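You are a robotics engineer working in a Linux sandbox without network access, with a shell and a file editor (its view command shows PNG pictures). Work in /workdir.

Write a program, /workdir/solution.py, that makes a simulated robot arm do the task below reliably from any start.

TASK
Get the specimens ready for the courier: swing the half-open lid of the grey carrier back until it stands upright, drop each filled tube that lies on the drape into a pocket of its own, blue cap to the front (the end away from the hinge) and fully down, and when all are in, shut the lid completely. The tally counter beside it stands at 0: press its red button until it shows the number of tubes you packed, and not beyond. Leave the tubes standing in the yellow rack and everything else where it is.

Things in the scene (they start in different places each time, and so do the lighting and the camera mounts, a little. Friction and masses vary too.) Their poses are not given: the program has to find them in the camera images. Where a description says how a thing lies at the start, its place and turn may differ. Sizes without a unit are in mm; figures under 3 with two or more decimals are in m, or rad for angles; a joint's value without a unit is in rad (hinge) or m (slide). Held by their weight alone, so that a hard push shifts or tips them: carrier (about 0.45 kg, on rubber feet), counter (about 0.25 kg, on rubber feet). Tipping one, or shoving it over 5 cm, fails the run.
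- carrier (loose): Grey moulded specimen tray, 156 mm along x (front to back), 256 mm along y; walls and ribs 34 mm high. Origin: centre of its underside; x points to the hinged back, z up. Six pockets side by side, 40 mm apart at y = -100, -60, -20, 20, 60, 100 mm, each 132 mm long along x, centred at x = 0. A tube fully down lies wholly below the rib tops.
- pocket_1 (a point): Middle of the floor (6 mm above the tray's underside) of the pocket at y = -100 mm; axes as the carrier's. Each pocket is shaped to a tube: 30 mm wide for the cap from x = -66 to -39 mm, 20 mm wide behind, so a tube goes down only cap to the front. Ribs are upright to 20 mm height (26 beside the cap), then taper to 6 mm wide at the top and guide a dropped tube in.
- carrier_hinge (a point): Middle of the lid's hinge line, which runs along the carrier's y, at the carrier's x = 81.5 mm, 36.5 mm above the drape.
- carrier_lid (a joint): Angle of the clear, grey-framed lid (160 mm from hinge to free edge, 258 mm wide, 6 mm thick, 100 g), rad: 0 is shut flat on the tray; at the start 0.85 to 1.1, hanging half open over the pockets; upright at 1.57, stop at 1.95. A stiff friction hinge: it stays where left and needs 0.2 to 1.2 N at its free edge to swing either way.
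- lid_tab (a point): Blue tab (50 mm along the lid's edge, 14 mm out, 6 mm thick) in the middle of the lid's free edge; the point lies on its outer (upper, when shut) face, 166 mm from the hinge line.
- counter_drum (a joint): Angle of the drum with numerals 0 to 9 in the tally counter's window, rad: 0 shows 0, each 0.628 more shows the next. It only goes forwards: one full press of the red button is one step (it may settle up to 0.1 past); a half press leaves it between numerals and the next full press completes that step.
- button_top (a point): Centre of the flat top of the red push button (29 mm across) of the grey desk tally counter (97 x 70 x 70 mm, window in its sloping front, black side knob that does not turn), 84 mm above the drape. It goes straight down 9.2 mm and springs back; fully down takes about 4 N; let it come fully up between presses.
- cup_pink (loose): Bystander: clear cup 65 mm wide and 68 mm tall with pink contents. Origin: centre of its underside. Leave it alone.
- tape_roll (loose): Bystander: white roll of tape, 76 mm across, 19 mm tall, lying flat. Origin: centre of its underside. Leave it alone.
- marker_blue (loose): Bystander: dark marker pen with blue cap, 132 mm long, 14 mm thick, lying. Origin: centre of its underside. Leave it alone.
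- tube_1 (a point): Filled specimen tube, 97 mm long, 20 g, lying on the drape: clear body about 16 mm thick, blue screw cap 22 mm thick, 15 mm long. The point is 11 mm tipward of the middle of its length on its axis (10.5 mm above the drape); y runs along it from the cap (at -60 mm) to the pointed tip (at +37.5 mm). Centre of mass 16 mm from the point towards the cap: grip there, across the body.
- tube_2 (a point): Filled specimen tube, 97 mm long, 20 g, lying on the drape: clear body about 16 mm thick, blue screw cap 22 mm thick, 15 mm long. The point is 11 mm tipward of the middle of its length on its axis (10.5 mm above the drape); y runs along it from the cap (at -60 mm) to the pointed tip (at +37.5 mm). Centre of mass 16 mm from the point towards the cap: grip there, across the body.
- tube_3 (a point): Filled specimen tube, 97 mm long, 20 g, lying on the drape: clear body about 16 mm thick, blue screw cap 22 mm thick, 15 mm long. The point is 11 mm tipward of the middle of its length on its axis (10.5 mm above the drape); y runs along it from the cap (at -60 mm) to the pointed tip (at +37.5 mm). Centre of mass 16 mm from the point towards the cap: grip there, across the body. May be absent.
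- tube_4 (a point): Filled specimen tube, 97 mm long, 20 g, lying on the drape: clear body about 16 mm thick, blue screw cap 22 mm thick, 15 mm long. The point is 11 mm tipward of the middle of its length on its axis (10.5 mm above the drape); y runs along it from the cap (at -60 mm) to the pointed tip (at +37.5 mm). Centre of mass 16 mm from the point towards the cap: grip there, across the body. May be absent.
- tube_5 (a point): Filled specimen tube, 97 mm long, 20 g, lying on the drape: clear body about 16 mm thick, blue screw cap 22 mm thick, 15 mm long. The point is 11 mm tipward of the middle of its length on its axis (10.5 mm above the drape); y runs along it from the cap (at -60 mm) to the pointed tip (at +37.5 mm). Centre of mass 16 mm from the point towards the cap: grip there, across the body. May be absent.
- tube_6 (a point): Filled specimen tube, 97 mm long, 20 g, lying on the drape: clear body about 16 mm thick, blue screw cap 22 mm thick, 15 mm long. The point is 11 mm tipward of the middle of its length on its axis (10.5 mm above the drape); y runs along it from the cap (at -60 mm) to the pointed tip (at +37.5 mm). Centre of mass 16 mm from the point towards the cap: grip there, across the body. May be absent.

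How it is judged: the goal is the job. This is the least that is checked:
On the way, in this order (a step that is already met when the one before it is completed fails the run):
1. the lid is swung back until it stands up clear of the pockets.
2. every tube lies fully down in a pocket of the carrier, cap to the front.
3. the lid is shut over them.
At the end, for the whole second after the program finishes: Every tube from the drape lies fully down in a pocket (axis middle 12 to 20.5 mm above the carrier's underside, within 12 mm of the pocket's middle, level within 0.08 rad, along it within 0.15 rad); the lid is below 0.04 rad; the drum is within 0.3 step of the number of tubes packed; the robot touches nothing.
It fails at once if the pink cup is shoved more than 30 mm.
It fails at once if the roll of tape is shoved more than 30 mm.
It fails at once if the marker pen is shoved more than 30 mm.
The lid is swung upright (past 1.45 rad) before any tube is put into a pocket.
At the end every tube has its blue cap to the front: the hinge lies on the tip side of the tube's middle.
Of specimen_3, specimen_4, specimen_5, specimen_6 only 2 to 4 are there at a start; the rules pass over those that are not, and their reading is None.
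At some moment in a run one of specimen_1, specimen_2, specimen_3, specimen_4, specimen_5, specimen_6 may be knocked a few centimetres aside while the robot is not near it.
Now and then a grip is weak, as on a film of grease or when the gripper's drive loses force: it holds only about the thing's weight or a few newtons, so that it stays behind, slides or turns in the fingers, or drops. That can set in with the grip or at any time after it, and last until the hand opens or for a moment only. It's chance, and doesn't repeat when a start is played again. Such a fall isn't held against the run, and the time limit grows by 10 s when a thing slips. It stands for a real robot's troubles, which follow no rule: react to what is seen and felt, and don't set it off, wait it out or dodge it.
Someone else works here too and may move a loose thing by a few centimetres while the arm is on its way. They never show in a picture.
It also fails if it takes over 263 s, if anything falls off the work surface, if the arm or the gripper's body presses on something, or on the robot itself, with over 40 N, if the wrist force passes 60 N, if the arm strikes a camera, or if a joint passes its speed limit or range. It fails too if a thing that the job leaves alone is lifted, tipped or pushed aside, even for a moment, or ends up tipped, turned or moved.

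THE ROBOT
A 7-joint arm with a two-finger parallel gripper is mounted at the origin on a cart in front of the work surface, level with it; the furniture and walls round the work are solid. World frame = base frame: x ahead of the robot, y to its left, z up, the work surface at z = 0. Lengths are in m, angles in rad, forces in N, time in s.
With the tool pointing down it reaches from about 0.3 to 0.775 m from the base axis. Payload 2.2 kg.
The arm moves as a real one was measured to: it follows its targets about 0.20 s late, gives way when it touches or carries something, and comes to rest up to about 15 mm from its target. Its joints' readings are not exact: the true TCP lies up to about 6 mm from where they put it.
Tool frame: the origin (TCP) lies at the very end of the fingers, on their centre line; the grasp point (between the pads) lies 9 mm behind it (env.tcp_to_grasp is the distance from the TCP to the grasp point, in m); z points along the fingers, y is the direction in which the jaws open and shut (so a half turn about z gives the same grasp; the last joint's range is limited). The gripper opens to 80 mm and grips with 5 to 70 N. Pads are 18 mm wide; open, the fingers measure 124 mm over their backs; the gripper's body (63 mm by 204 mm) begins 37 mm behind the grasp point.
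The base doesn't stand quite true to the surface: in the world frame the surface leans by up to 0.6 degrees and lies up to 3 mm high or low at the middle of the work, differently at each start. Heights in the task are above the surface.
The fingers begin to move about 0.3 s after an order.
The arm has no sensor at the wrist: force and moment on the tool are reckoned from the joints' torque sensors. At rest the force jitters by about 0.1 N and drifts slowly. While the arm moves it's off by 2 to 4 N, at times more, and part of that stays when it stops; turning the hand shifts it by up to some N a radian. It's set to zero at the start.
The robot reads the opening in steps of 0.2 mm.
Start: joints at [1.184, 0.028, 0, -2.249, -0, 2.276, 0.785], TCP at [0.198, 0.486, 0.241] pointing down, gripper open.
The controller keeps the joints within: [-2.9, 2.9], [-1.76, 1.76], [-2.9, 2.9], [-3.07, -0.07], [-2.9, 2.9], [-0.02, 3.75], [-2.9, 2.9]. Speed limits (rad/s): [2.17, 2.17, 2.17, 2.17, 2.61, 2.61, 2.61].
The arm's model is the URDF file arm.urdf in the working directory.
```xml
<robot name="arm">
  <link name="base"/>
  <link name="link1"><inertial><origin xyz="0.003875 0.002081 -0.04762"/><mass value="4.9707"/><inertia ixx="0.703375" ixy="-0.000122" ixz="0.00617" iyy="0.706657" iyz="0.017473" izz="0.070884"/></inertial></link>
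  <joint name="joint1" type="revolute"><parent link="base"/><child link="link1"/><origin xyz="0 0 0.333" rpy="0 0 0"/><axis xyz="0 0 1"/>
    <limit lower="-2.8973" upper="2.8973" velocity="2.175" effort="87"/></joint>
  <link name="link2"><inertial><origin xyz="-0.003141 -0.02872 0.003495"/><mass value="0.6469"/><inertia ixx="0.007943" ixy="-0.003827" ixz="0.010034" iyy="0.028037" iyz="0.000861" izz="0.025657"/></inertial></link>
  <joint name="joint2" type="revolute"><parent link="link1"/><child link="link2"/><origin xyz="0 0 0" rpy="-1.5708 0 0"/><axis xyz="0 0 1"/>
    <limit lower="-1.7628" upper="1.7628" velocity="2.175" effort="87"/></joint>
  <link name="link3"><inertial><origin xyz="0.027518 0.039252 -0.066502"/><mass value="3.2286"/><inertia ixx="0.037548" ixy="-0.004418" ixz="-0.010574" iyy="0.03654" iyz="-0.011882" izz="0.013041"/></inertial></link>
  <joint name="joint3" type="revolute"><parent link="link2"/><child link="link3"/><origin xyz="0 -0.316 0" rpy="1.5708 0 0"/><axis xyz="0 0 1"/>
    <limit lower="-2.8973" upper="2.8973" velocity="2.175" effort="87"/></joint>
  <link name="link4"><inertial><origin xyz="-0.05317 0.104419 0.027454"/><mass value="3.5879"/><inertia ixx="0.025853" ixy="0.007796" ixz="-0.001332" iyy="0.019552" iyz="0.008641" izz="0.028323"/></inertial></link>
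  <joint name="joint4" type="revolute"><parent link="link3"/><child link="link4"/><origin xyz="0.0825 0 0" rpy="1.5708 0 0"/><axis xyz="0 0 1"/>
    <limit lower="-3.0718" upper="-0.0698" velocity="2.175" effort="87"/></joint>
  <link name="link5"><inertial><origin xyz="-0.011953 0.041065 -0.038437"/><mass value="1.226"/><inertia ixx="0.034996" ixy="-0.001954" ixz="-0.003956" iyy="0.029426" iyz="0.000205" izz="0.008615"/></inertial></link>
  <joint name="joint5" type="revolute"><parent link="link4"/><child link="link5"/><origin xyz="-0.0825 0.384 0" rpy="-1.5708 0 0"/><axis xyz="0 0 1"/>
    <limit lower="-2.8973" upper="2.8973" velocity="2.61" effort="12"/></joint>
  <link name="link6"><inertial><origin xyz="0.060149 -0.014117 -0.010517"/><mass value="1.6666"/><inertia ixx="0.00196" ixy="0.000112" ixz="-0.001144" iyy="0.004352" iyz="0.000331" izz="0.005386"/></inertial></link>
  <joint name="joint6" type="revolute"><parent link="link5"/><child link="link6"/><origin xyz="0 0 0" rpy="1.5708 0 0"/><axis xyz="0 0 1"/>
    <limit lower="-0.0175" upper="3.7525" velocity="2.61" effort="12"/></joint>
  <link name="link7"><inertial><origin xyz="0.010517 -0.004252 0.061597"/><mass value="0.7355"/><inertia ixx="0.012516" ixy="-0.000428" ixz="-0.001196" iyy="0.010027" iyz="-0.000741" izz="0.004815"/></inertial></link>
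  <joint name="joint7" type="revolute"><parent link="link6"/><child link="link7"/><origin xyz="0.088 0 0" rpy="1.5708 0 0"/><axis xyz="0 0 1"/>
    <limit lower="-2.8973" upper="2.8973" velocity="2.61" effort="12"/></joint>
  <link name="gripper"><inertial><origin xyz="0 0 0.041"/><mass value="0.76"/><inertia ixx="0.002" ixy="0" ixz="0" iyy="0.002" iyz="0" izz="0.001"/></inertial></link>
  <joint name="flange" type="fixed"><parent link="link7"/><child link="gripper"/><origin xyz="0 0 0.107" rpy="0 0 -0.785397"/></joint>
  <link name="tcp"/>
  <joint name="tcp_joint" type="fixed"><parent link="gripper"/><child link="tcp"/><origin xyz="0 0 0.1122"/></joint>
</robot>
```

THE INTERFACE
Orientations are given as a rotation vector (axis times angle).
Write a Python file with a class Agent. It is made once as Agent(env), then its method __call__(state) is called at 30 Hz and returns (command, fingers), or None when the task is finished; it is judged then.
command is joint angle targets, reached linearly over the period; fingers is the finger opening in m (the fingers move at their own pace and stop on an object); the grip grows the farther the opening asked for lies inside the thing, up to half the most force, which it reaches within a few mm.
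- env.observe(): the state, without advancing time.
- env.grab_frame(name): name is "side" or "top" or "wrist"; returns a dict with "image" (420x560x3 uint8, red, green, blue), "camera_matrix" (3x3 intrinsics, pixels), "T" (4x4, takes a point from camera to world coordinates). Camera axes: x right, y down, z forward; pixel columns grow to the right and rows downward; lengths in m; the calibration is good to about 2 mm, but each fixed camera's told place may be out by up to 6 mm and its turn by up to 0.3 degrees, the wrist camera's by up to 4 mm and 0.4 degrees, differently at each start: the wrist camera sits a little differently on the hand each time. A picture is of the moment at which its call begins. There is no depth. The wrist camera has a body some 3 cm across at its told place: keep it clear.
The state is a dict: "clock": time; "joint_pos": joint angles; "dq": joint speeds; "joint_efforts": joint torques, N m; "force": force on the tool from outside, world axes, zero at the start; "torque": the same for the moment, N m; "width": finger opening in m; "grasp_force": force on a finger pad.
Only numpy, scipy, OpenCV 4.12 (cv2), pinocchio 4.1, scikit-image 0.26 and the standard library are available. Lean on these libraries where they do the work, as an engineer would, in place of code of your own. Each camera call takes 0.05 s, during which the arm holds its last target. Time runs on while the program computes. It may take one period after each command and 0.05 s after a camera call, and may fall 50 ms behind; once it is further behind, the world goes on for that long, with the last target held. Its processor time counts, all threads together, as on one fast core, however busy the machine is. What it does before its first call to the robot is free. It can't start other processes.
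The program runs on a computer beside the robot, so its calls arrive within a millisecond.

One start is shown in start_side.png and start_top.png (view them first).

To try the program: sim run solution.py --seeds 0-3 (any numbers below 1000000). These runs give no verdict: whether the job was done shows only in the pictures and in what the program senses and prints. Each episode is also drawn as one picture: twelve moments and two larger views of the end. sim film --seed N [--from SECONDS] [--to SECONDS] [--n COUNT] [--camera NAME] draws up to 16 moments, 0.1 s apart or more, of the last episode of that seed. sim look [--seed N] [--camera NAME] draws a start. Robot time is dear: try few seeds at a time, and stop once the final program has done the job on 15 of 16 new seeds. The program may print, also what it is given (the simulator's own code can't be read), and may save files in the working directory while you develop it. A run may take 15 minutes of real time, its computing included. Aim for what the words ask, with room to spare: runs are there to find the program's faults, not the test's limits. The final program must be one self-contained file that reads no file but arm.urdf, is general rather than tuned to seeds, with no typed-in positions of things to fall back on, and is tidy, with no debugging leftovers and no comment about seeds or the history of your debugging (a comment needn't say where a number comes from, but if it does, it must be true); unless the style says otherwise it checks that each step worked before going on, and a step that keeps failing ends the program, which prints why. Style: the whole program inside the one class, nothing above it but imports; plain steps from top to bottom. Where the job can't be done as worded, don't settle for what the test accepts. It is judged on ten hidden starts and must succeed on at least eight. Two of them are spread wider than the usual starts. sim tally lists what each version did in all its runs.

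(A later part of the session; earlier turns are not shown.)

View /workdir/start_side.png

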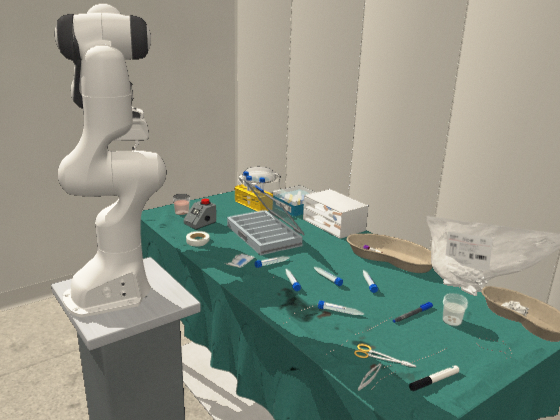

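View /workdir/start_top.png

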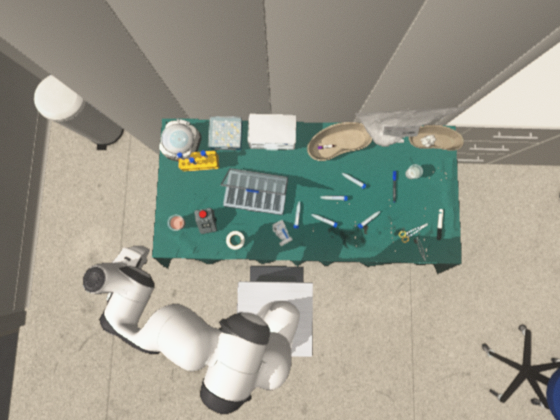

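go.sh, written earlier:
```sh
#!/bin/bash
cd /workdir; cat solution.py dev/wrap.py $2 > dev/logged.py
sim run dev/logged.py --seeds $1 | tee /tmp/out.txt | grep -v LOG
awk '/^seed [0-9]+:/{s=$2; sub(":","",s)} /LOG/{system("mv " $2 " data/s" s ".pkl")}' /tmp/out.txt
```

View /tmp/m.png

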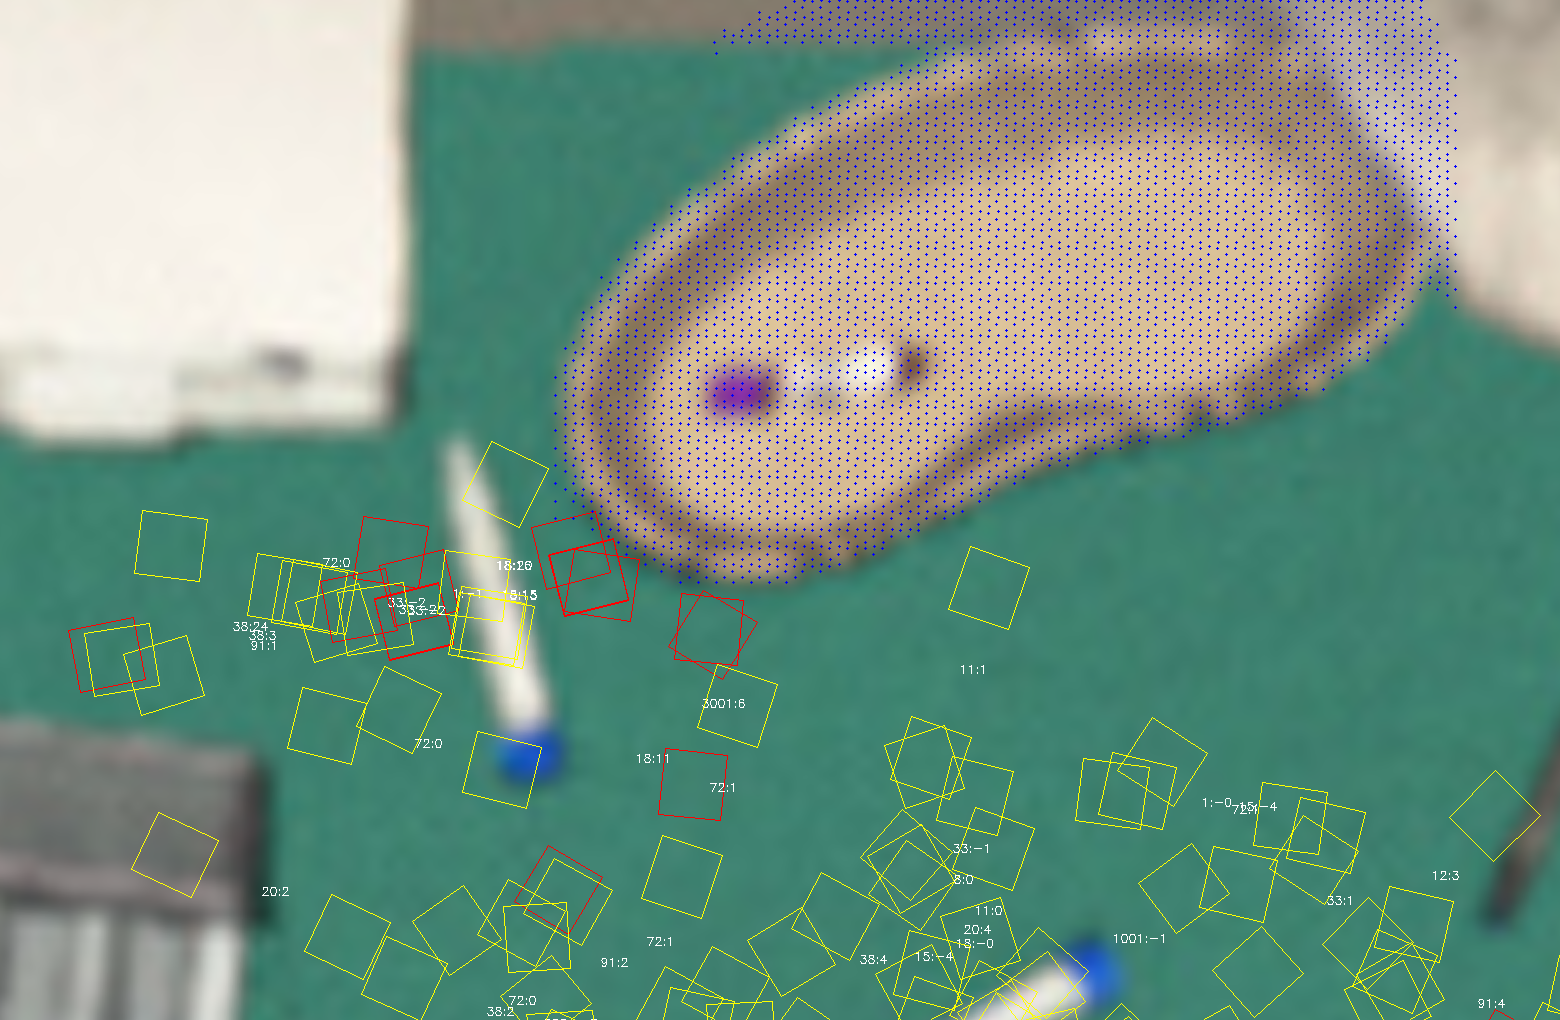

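```bash
cd /workdir && cat > /tmp/t7.py <<'E'
import sys; sys.path.insert(0,'dev')
from off import *
from scipy import ndimage
p0=pickle.load(open('data/p0.pkl','rb')); env.f=dict(p0); it=[]
def views():
    for s in (18,3001,72,91,1,11,12,15,20,22,33,38,8,1001,2000):
        F,L,N=load(s); env.f['top'],env.f['side']=F[0],F[1]; a.survey(); yield s,a.look('top')
for s,top in views():
    points = a.grid([0, 0], a.REACH + 0.15, 0.006, 0)
    bulky = ndimage.binary_opening(a.sample(top, "drape", points) < 0.5, np.ones((6, 6)))
    bulky &= (points[..., 0] > 0.28) & ~a.on_carrier(points, 0.03)
    warmth = a.sample(top, "warm", points)
    brown = np.abs(warmth - np.median(warmth[a.on_carrier(points, 0)]) - 0.36) < 0.16
    dish = ndimage.binary_opening(ndimage.binary_fill_holes(brown), np.ones((11, 11)))
    im=np.dstack([dish*255,brown*160,bulky*160]).astype(np.uint8)[:200:-1,::-1]
    it.append((s,cv2.resize(im,None,fx=2,fy=2,interpolation=0)))
sheet(it,'/tmp/m.png',3,1)
E
python3 /tmp/t7.py
```

View /tmp/m.png

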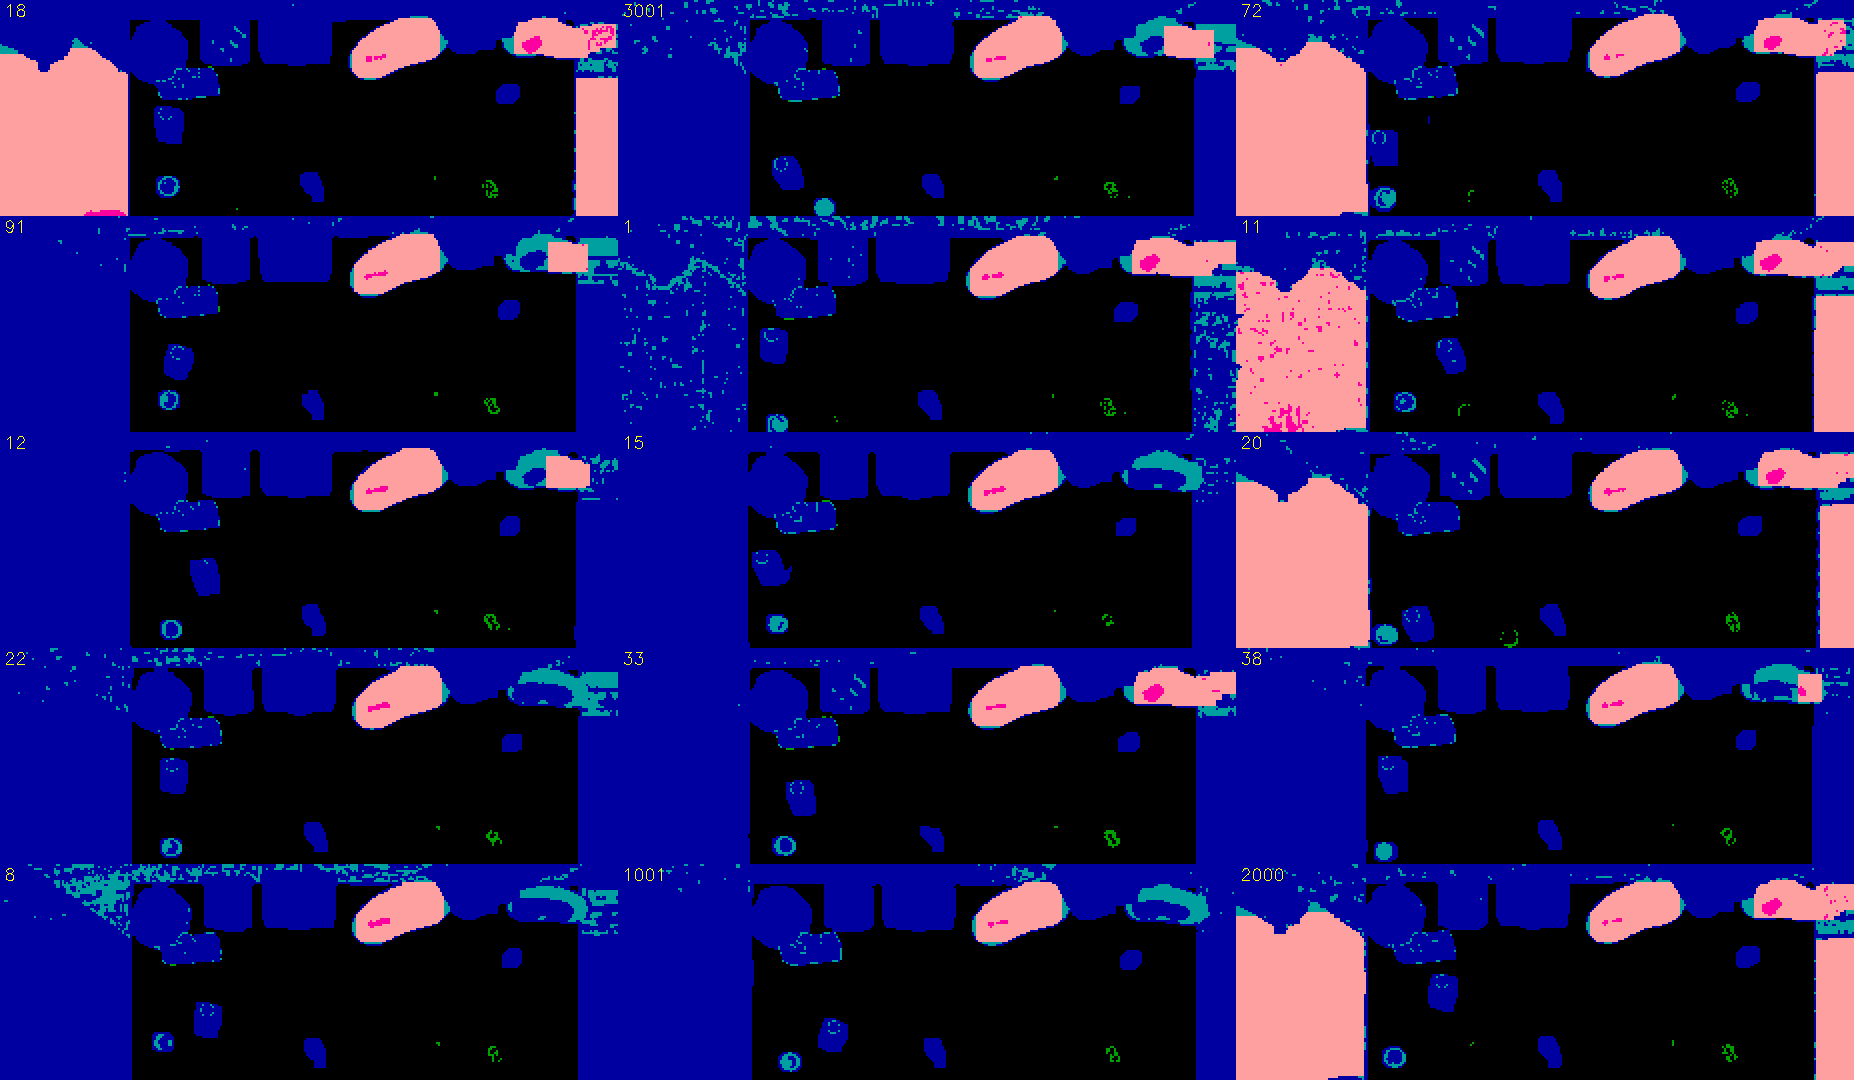

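```bash
cd /workdir && python3 - <<'E'
exec(open('dev/ed.py').read())
method('carve_scenery','''
    def carve_scenery(self, top, side):
        """Bulky things other than the carrier: each column grows until a camera sees drape through it."""
        points = self.grid([0, 0], self.REACH + 0.15, 0.006, 0)
        dish = self.box_dishes(top, points)
        rims = self.on_plane(top, self.project(top, points[dish]), 0.03)  # the dishes are shallow and widest on top
        bulky = ndimage.binary_opening(self.sample(top, "drape", points) < 0.5, np.ones((6, 6)))
        growing = bulky & (points[..., 0] > 0.28) & ~self.on_carrier(points, 0.03)
        growing &= ~ndimage.binary_dilation(dish, iterations=3)
        for _ in range(25):
            points[growing, 2] += 0.005
            for view in (top, side):
                growing[growing] = ~(self.sample(view, "drape", points[growing]) > 0.5)
        return np.vstack([points[points[..., 2] > 0.03], rims + [0, 0, 0.008]])

    def box_dishes(self, top, points):
        """Which points of a grid lie in the rectangles round the brown pulp dishes."""
        warmth = self.sample(top, "warm", points)
        brown = np.abs(warmth - np.median(warmth[self.on_carrier(points, 0)]) - 0.36) < 0.16
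        brown = ndimage.binary_opening(ndimage.binary_fill_holes(brown), disk(6))
        boxes = np.zeros(brown.shape, np.uint8)
        for outline in cv2.findContours(np.uint8(brown), cv2.RETR_EXTERNAL, cv2.CHAIN_APPROX_NONE)[0]:
            middle, (width, length), turn = cv2.minAreaRect(outline)
            if max(width, length) * self.distance(points[0, 0], points[0, 1]) < 0.35:
                cv2.fillConvexPoly(boxes, np.int32(cv2.boxPoints((middle, (width + 2, length + 2), turn)).round()), 1)
        return boxes > 0
''')
rep("import remove_small_objects","import disk, remove_small_objects")
rep("""            unlike = [self.distance(grip, other) + 0.03 * abs(np.sin(grip[3] - other[3])) for other in blocked]
""","""            repeats = sum(self.distance(grip, old) + 0.03 * abs(np.sin(grip[3] - old[3])) < 0.01 for old in blocked)
""")
rep("0.008 * (min(unlike, default=1) < 0.01))","0.008 * repeats)")
rep("blocked = [other for other in self.blocked if self.on_tube(tube, other[:3], 0.005)]","blocked = [old for old in self.blocked if self.on_tube(tube, old[:3], 0.005)]")
rep("self.blocked = [other for other in self.blocked if self.distance(other, grip) > 0.08]","self.blocked = [old for old in self.blocked if self.distance(old, grip) > 0.08]")
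rep("""            height = yield from self.touch_down(0.045)
""","""            height = yield from self.touch_down(0.045)
            if height > rest + 0.007:  # the back of a finger may have caught on something
                yield from self.set_fingers(max(self.opening - 0.016, 0.021))
                height = yield from self.touch_down(0.045)
""")
save()
E
python3 /tmp/t6.py; cp /tmp/m.png /tmp/m2.png; NEW=1 python3 dev/maps.py $(seq 0 99) > /tmp/after.txt 2>&1; diff /tmp/before.txt /tmp/after.txt | grep '^[<>]' | sort -k2,2n -s; echo; grep nudge /tmp/after.txt
```

View /tmp/m2.png

View /tmp/m.png

```text
< 4 [1.0, 0.0, 1.0, 1.0] 
> 4 [1.6, 0.0, 1.0, 1.0] 
< 6 [0.0, 1.0, 0.0, 0.0, 0.0, 0.4] 
> 6 [0.0, 4.6, 'pre 15.3 0.006', 0.0, 0.0, 0.0, 0.4] 
< 9 [0.0, 1.0, 0.4, 0.4, 0.4, 0.4] 
> 9 [0.0, 1.4, 0.4, 0.4, 0.4, 0.4] 
< 18 [6.8, 'pre 7.3 0.009', 'nudge1', 0.4, 0.4, 0.4] 
> 18 [8.2, 'pre 7.8 0.009', 'nudge1', 0.4, 0.4, 0.4] 
< 25 [0.4, 0.4, 0.4, 1.0, 0.4] 
> 25 [1.0, 0.4, 0.4, 1.0, 0.4] 
< 41 [0.4, 0.4, 0.4, 0.4, 0.4, 0.4] 
> 41 [7.8, 'pre 7.8 0.013', 'nudge4', 0.4, 0.4, 0.4, 0.4, 0.4] 
< 42 [2.5, 'pre 0.8 0.001', 0.8, 0.4, 0.4, 0.0, 0.4] 
> 42 [9.9, 'pre 9.9 0.015', 'nudge4', 0.8, 0.4, 0.4, 0.0, 0.4] 
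< 45 [4.4, 'pre 6.1 0.009', 'nudge1', 0.4, 0.4, 0.4] 
> 45 [11.3, 'pre 7.4 0.012', 'nudge1', 0.4, 0.4, 0.4] 
< 49 [21.9, 'pre 1.8 0.001', 0.0, 0.4, 0.4, 0.4] 
> 49 [21.9, 'pre 2.3 0.002', 0.0, 0.4, 0.4, 0.4] 
< 57 [1.3, 0.0, 0.4, 0.0, 0.4] 
> 57 [5.3, 'pre 5.3 0.008', 'nudge4', 0.0, 0.4, 0.0, 0.4] 
< 73 [0.4, 0.7, 0.4, 0.0, 0.8] 
> 73 [0.4, 3.2, 'pre 8.5 0.003', 0.4, 0.0, 0.8] 
< 83 [0.5, 0.0, 0.4, 0.4, 0.4] 
> 83 [0.8, 0.0, 0.4, 0.4, 0.4] 

1 [19.1, 'pre 11.1 0.007', 'nudge4', 0.4, 0.4, 0.4, 0.4, 0.4] 
18 [8.2, 'pre 7.8 0.009', 'nudge1', 0.4, 0.4, 0.4] 
41 [7.8, 'pre 7.8 0.013', 'nudge4', 0.4, 0.4, 0.4, 0.4, 0.4] 
42 [9.9, 'pre 9.9 0.015', 'nudge4', 0.8, 0.4, 0.4, 0.0, 0.4] 
45 [11.3, 'pre 7.4 0.012', 'nudge1', 0.4, 0.4, 0.4] 
57 [5.3, 'pre 5.3 0.008', 'nudge4', 0.0, 0.4, 0.0, 0.4] 
72 [9.8, 'pre 9.8 0.011', 'nudge4', 0.8, 0.4, 0.8, 0.4, 1.0] 
91 [8.3, 'pre 10.6 0.017', 'nudge4', 0.0, 0.0, 0.0, 0.4, 0.4] 
96 [7.2, 'pre 6.2 0.010', 'nudge1', 0.4, 0.4, 0.0, 0.9]
```

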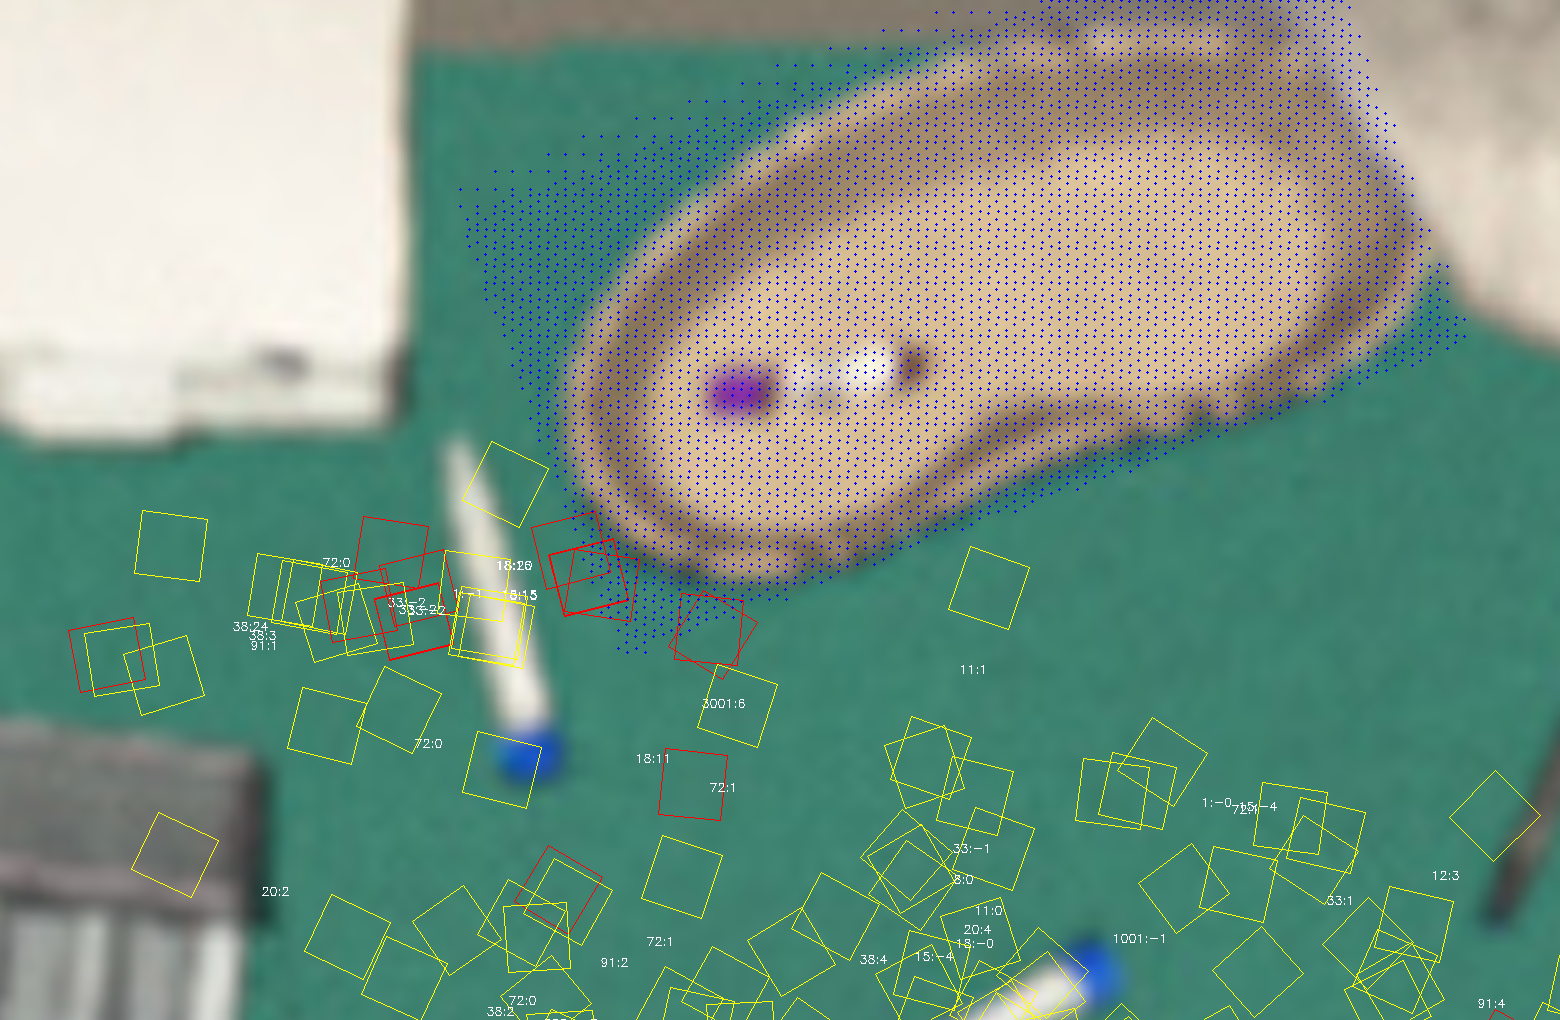

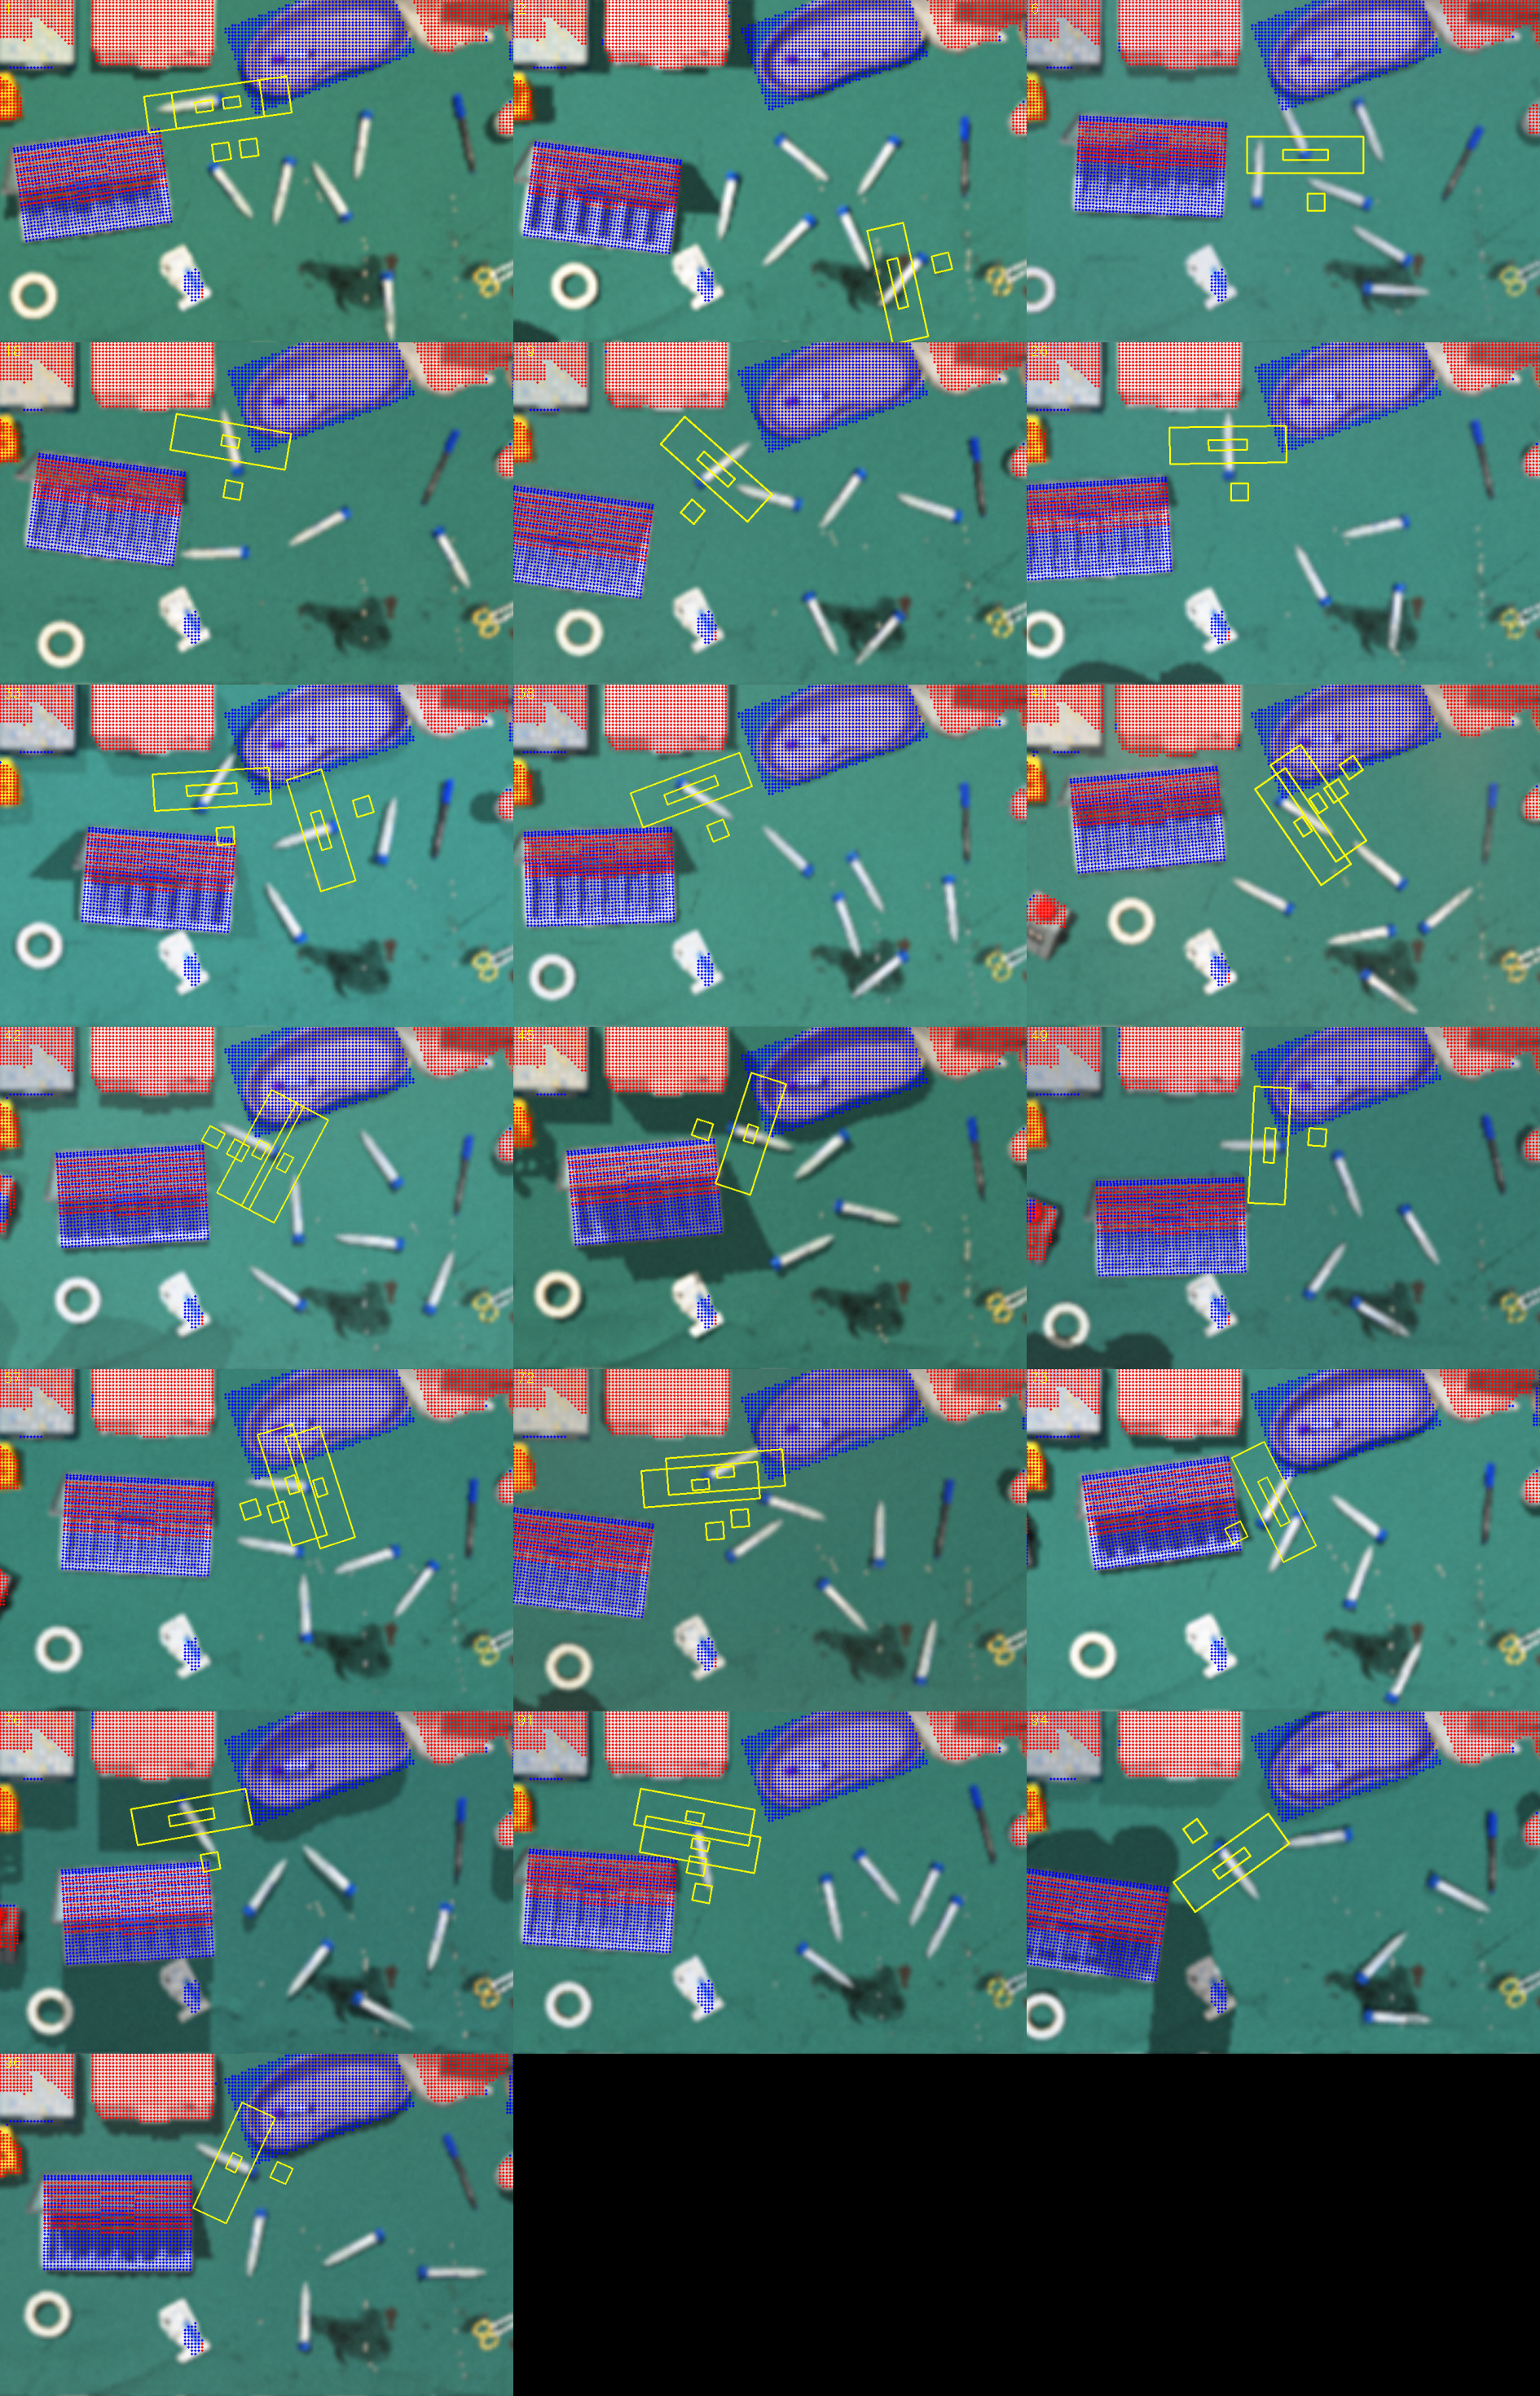

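```bash
cd /workdir && python3 - <<'E'
exec(open('dev/ed.py').read())
rep("""            if squeeze > 0.013:
                raise""","""            columns = self.obstacles()  # the fingers feel low things gently, so those may be nearer than tall ones
            if squeeze > 0.02 or self.overlap(grip, self.opening, columns[columns[:, 2] > 0.04]) > 0.013:
                raise""")
save()
E
dev/go.sh 41,42,45,96; python3 dev/ends.py 41 42 45 96; for s in 41 42 45 96; do python3 - $s <<'E'
import sys; sys.path.insert(0,'dev')
from off import *
F,L,N=load(sys.argv[1]); print(sys.argv[1],[(n.split()[0],round(float(n.split()[2])*1e3)) for n in N if 'touch_down' in n and float(n.split()[2])<.06])
E
done
```

View /tmp/e.png

```text
seed 41: ran (158.09 s, 0.86 s of it while the program computed)
  peaks (forces smoothed over 0.04 s; joint_speed as a share of its limit): {'wrist_N': 14.66, 'joint_speed': 0.7}; upsets: ['specimen_1 was moved 15 mm at 5.8 s']
  printed:
    Done: 6 tubes packed, lid shut, button pressed 6 times.
seed 42: ran (196.63 s, 1.77 s of it while the program computed)
  peaks (forces smoothed over 0.04 s; joint_speed as a share of its limit): {'wrist_N': 12.49, 'joint_speed': 0.7}; upsets: ['specimen_2 knocked at 38.0 s']
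  printed:
    70 s, pack next tube: the tube does not lie fully down in a pocket.
    76 s, pack next tube: the tube does not lie fully down in a pocket.
    129 s, pack next tube: the tube is not held fit for a pocket.
    Done: 6 tubes packed, lid shut, button pressed 6 times.
seed 45: ran (134.61 s, 1.89 s of it while the program computed)
  peaks (forces smoothed over 0.04 s; joint_speed as a share of its limit): {'wrist_N': 12.94, 'joint_speed': 0.7}; upsets: ['specimen_1 knocked at 41.8 s']
  printed:
    72 s, pack next tube: the tube is not held fit for a pocket.
    Done: 4 tubes packed, lid shut, button pressed 4 times.
seed 96: ran (164.94 s, 3.04 s of it while the program computed)
  peaks (forces smoothed over 0.04 s; joint_speed as a share of its limit): {'wrist_N': 12.06, 'joint_speed': 0.7}
  printed:
    Done: 5 tubes packed, lid shut, button pressed 5 times.
seed 41 drawn, picture: /workdir/pics/film_41_41.png
seed 42 drawn, picture: /workdir/pics/film_41_42.png
seed 45 drawn, picture: /workdir/pics/film_41_45.png
seed 96 drawn, picture: /workdir/pics/film_41_96.png
4 run
41 [('13.5', 35), ('23.3', 2), ('44.0', 4), ('62.1', 4), ('79.3', 3), ('96.0', 5), ('110.1', 3), ('132.1', 39)]
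42 [('13.4', 37), ('24.1', -1), ('44.7', -2), ('61.6', -2), ('90.2', -2), ('108.4', -3), ('127.2', -1), ('148.0', -2), ('171.3', 39)]
45 [('12.8', 36), ('19.6', 0), ('33.9', 0), ('50.4', 0), ('70.3', 0), ('91.9', 0), ('115.5', 39)]
96 [('13.4', 35), ('21.9', 1), ('40.0', 2), ('57.0', 2), ('70.7', 1), ('95.3', 2), ('121.7', 1), ('142.0', 39)]
```

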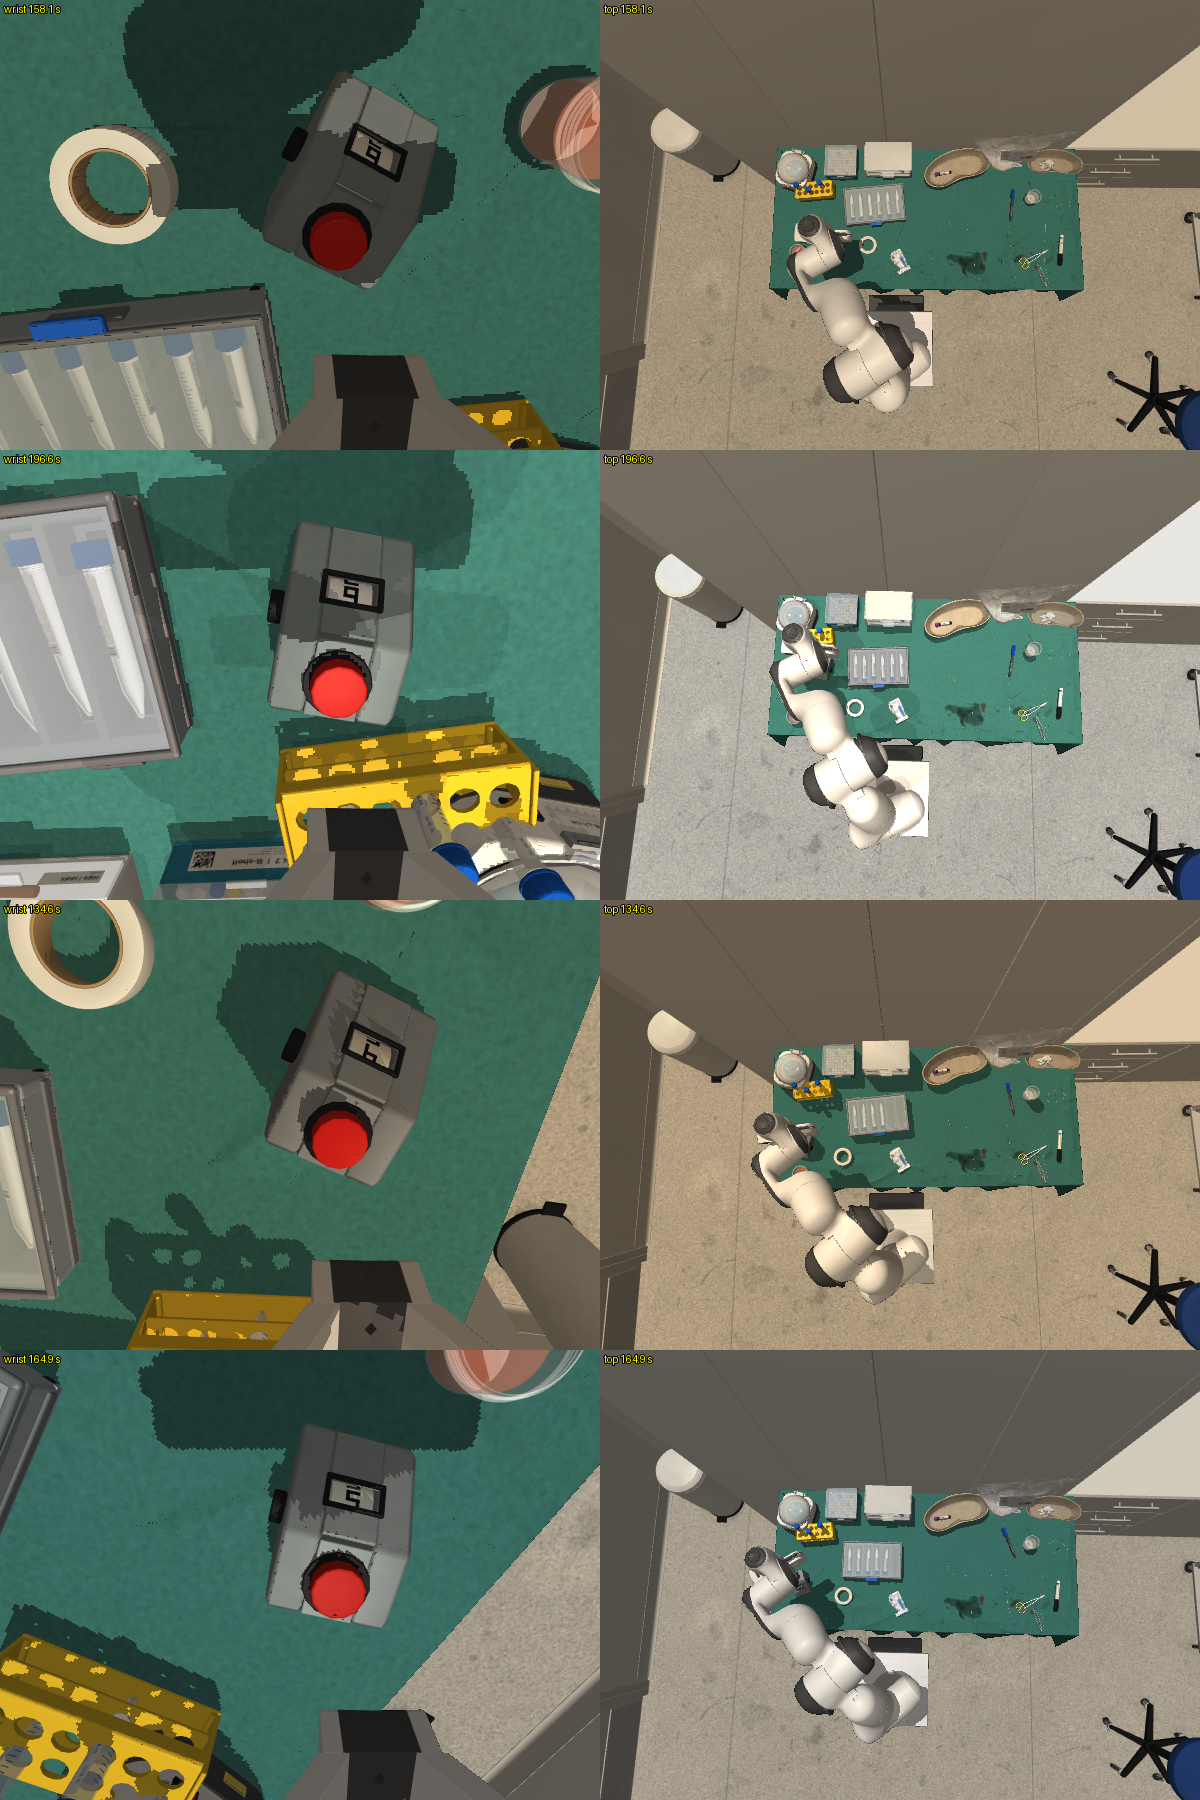

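```bash
cd /workdir && python3 dev/show.py 42 62 84
```

View /tmp/m.png

```text
62.8 set_fingers 0.0172 32.0 [0.0005 0.0005 0.     0.0011]
63.7 measure_held_cap [0.0362 0.0064 0.0067]
64.9 measure_held_cap [0.0362 0.0064 0.0066]
64.9 track_carrier True [0.5521 0.0602 0.0041 0.0654]
66.4 measure_held_cap [0.0365 0.0064 0.007 ]
66.4 track_carrier True [0.5499 0.0601 0.0041 0.0654]
67.2 measure_held_cap [0.0364 0.0064 0.0071]
67.2 track_carrier True [0.5498 0.0601 0.0041 0.0654]
67.8 set_fingers 0.0319 0.0 [-0.0001 -0.0006 -0.0001 -0.0008]
69.7 inspect_pockets [0.5521 0.0632 0.0041 0.0655] [0 0 0 0 1 1] [array([0.4991, 0.0779, 0.0491, 3.2289])]
69.7 inspect_pockets [0.5519 0.0632 0.0042 0.0655] [0 0 0 0 1 1] [array([0.4991, 0.0779, 0.0492, 3.2289])]
70.4 set_fingers 0.0017 0.0 [-0.0001  0.0002  0.     -0.    ]
75.7 inspect_pockets [0.5521 0.0632 0.0041 0.0646] [0 0 0 0 1 1] [array([0.5046, 0.0807, 0.0491, 3.194 ])]
75.7 inspect_pockets [0.5521 0.0632 0.0041 0.0645] [0 0 0 0 1 1] [array([0.5046, 0.0808, 0.0491, 3.1765])]
76.4 set_fingers 0.0004 0.0 [-0.0004 -0.0007  0.0002 -0.0001]
81.7 inspect_pockets [0.5521 0.0632 0.0041 0.0661] [0 0 0 1 1 1] []
81.7 inspect_pockets [0.552  0.0632 0.0041 0.064 ] [0 0 0 1 1 1] []
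```

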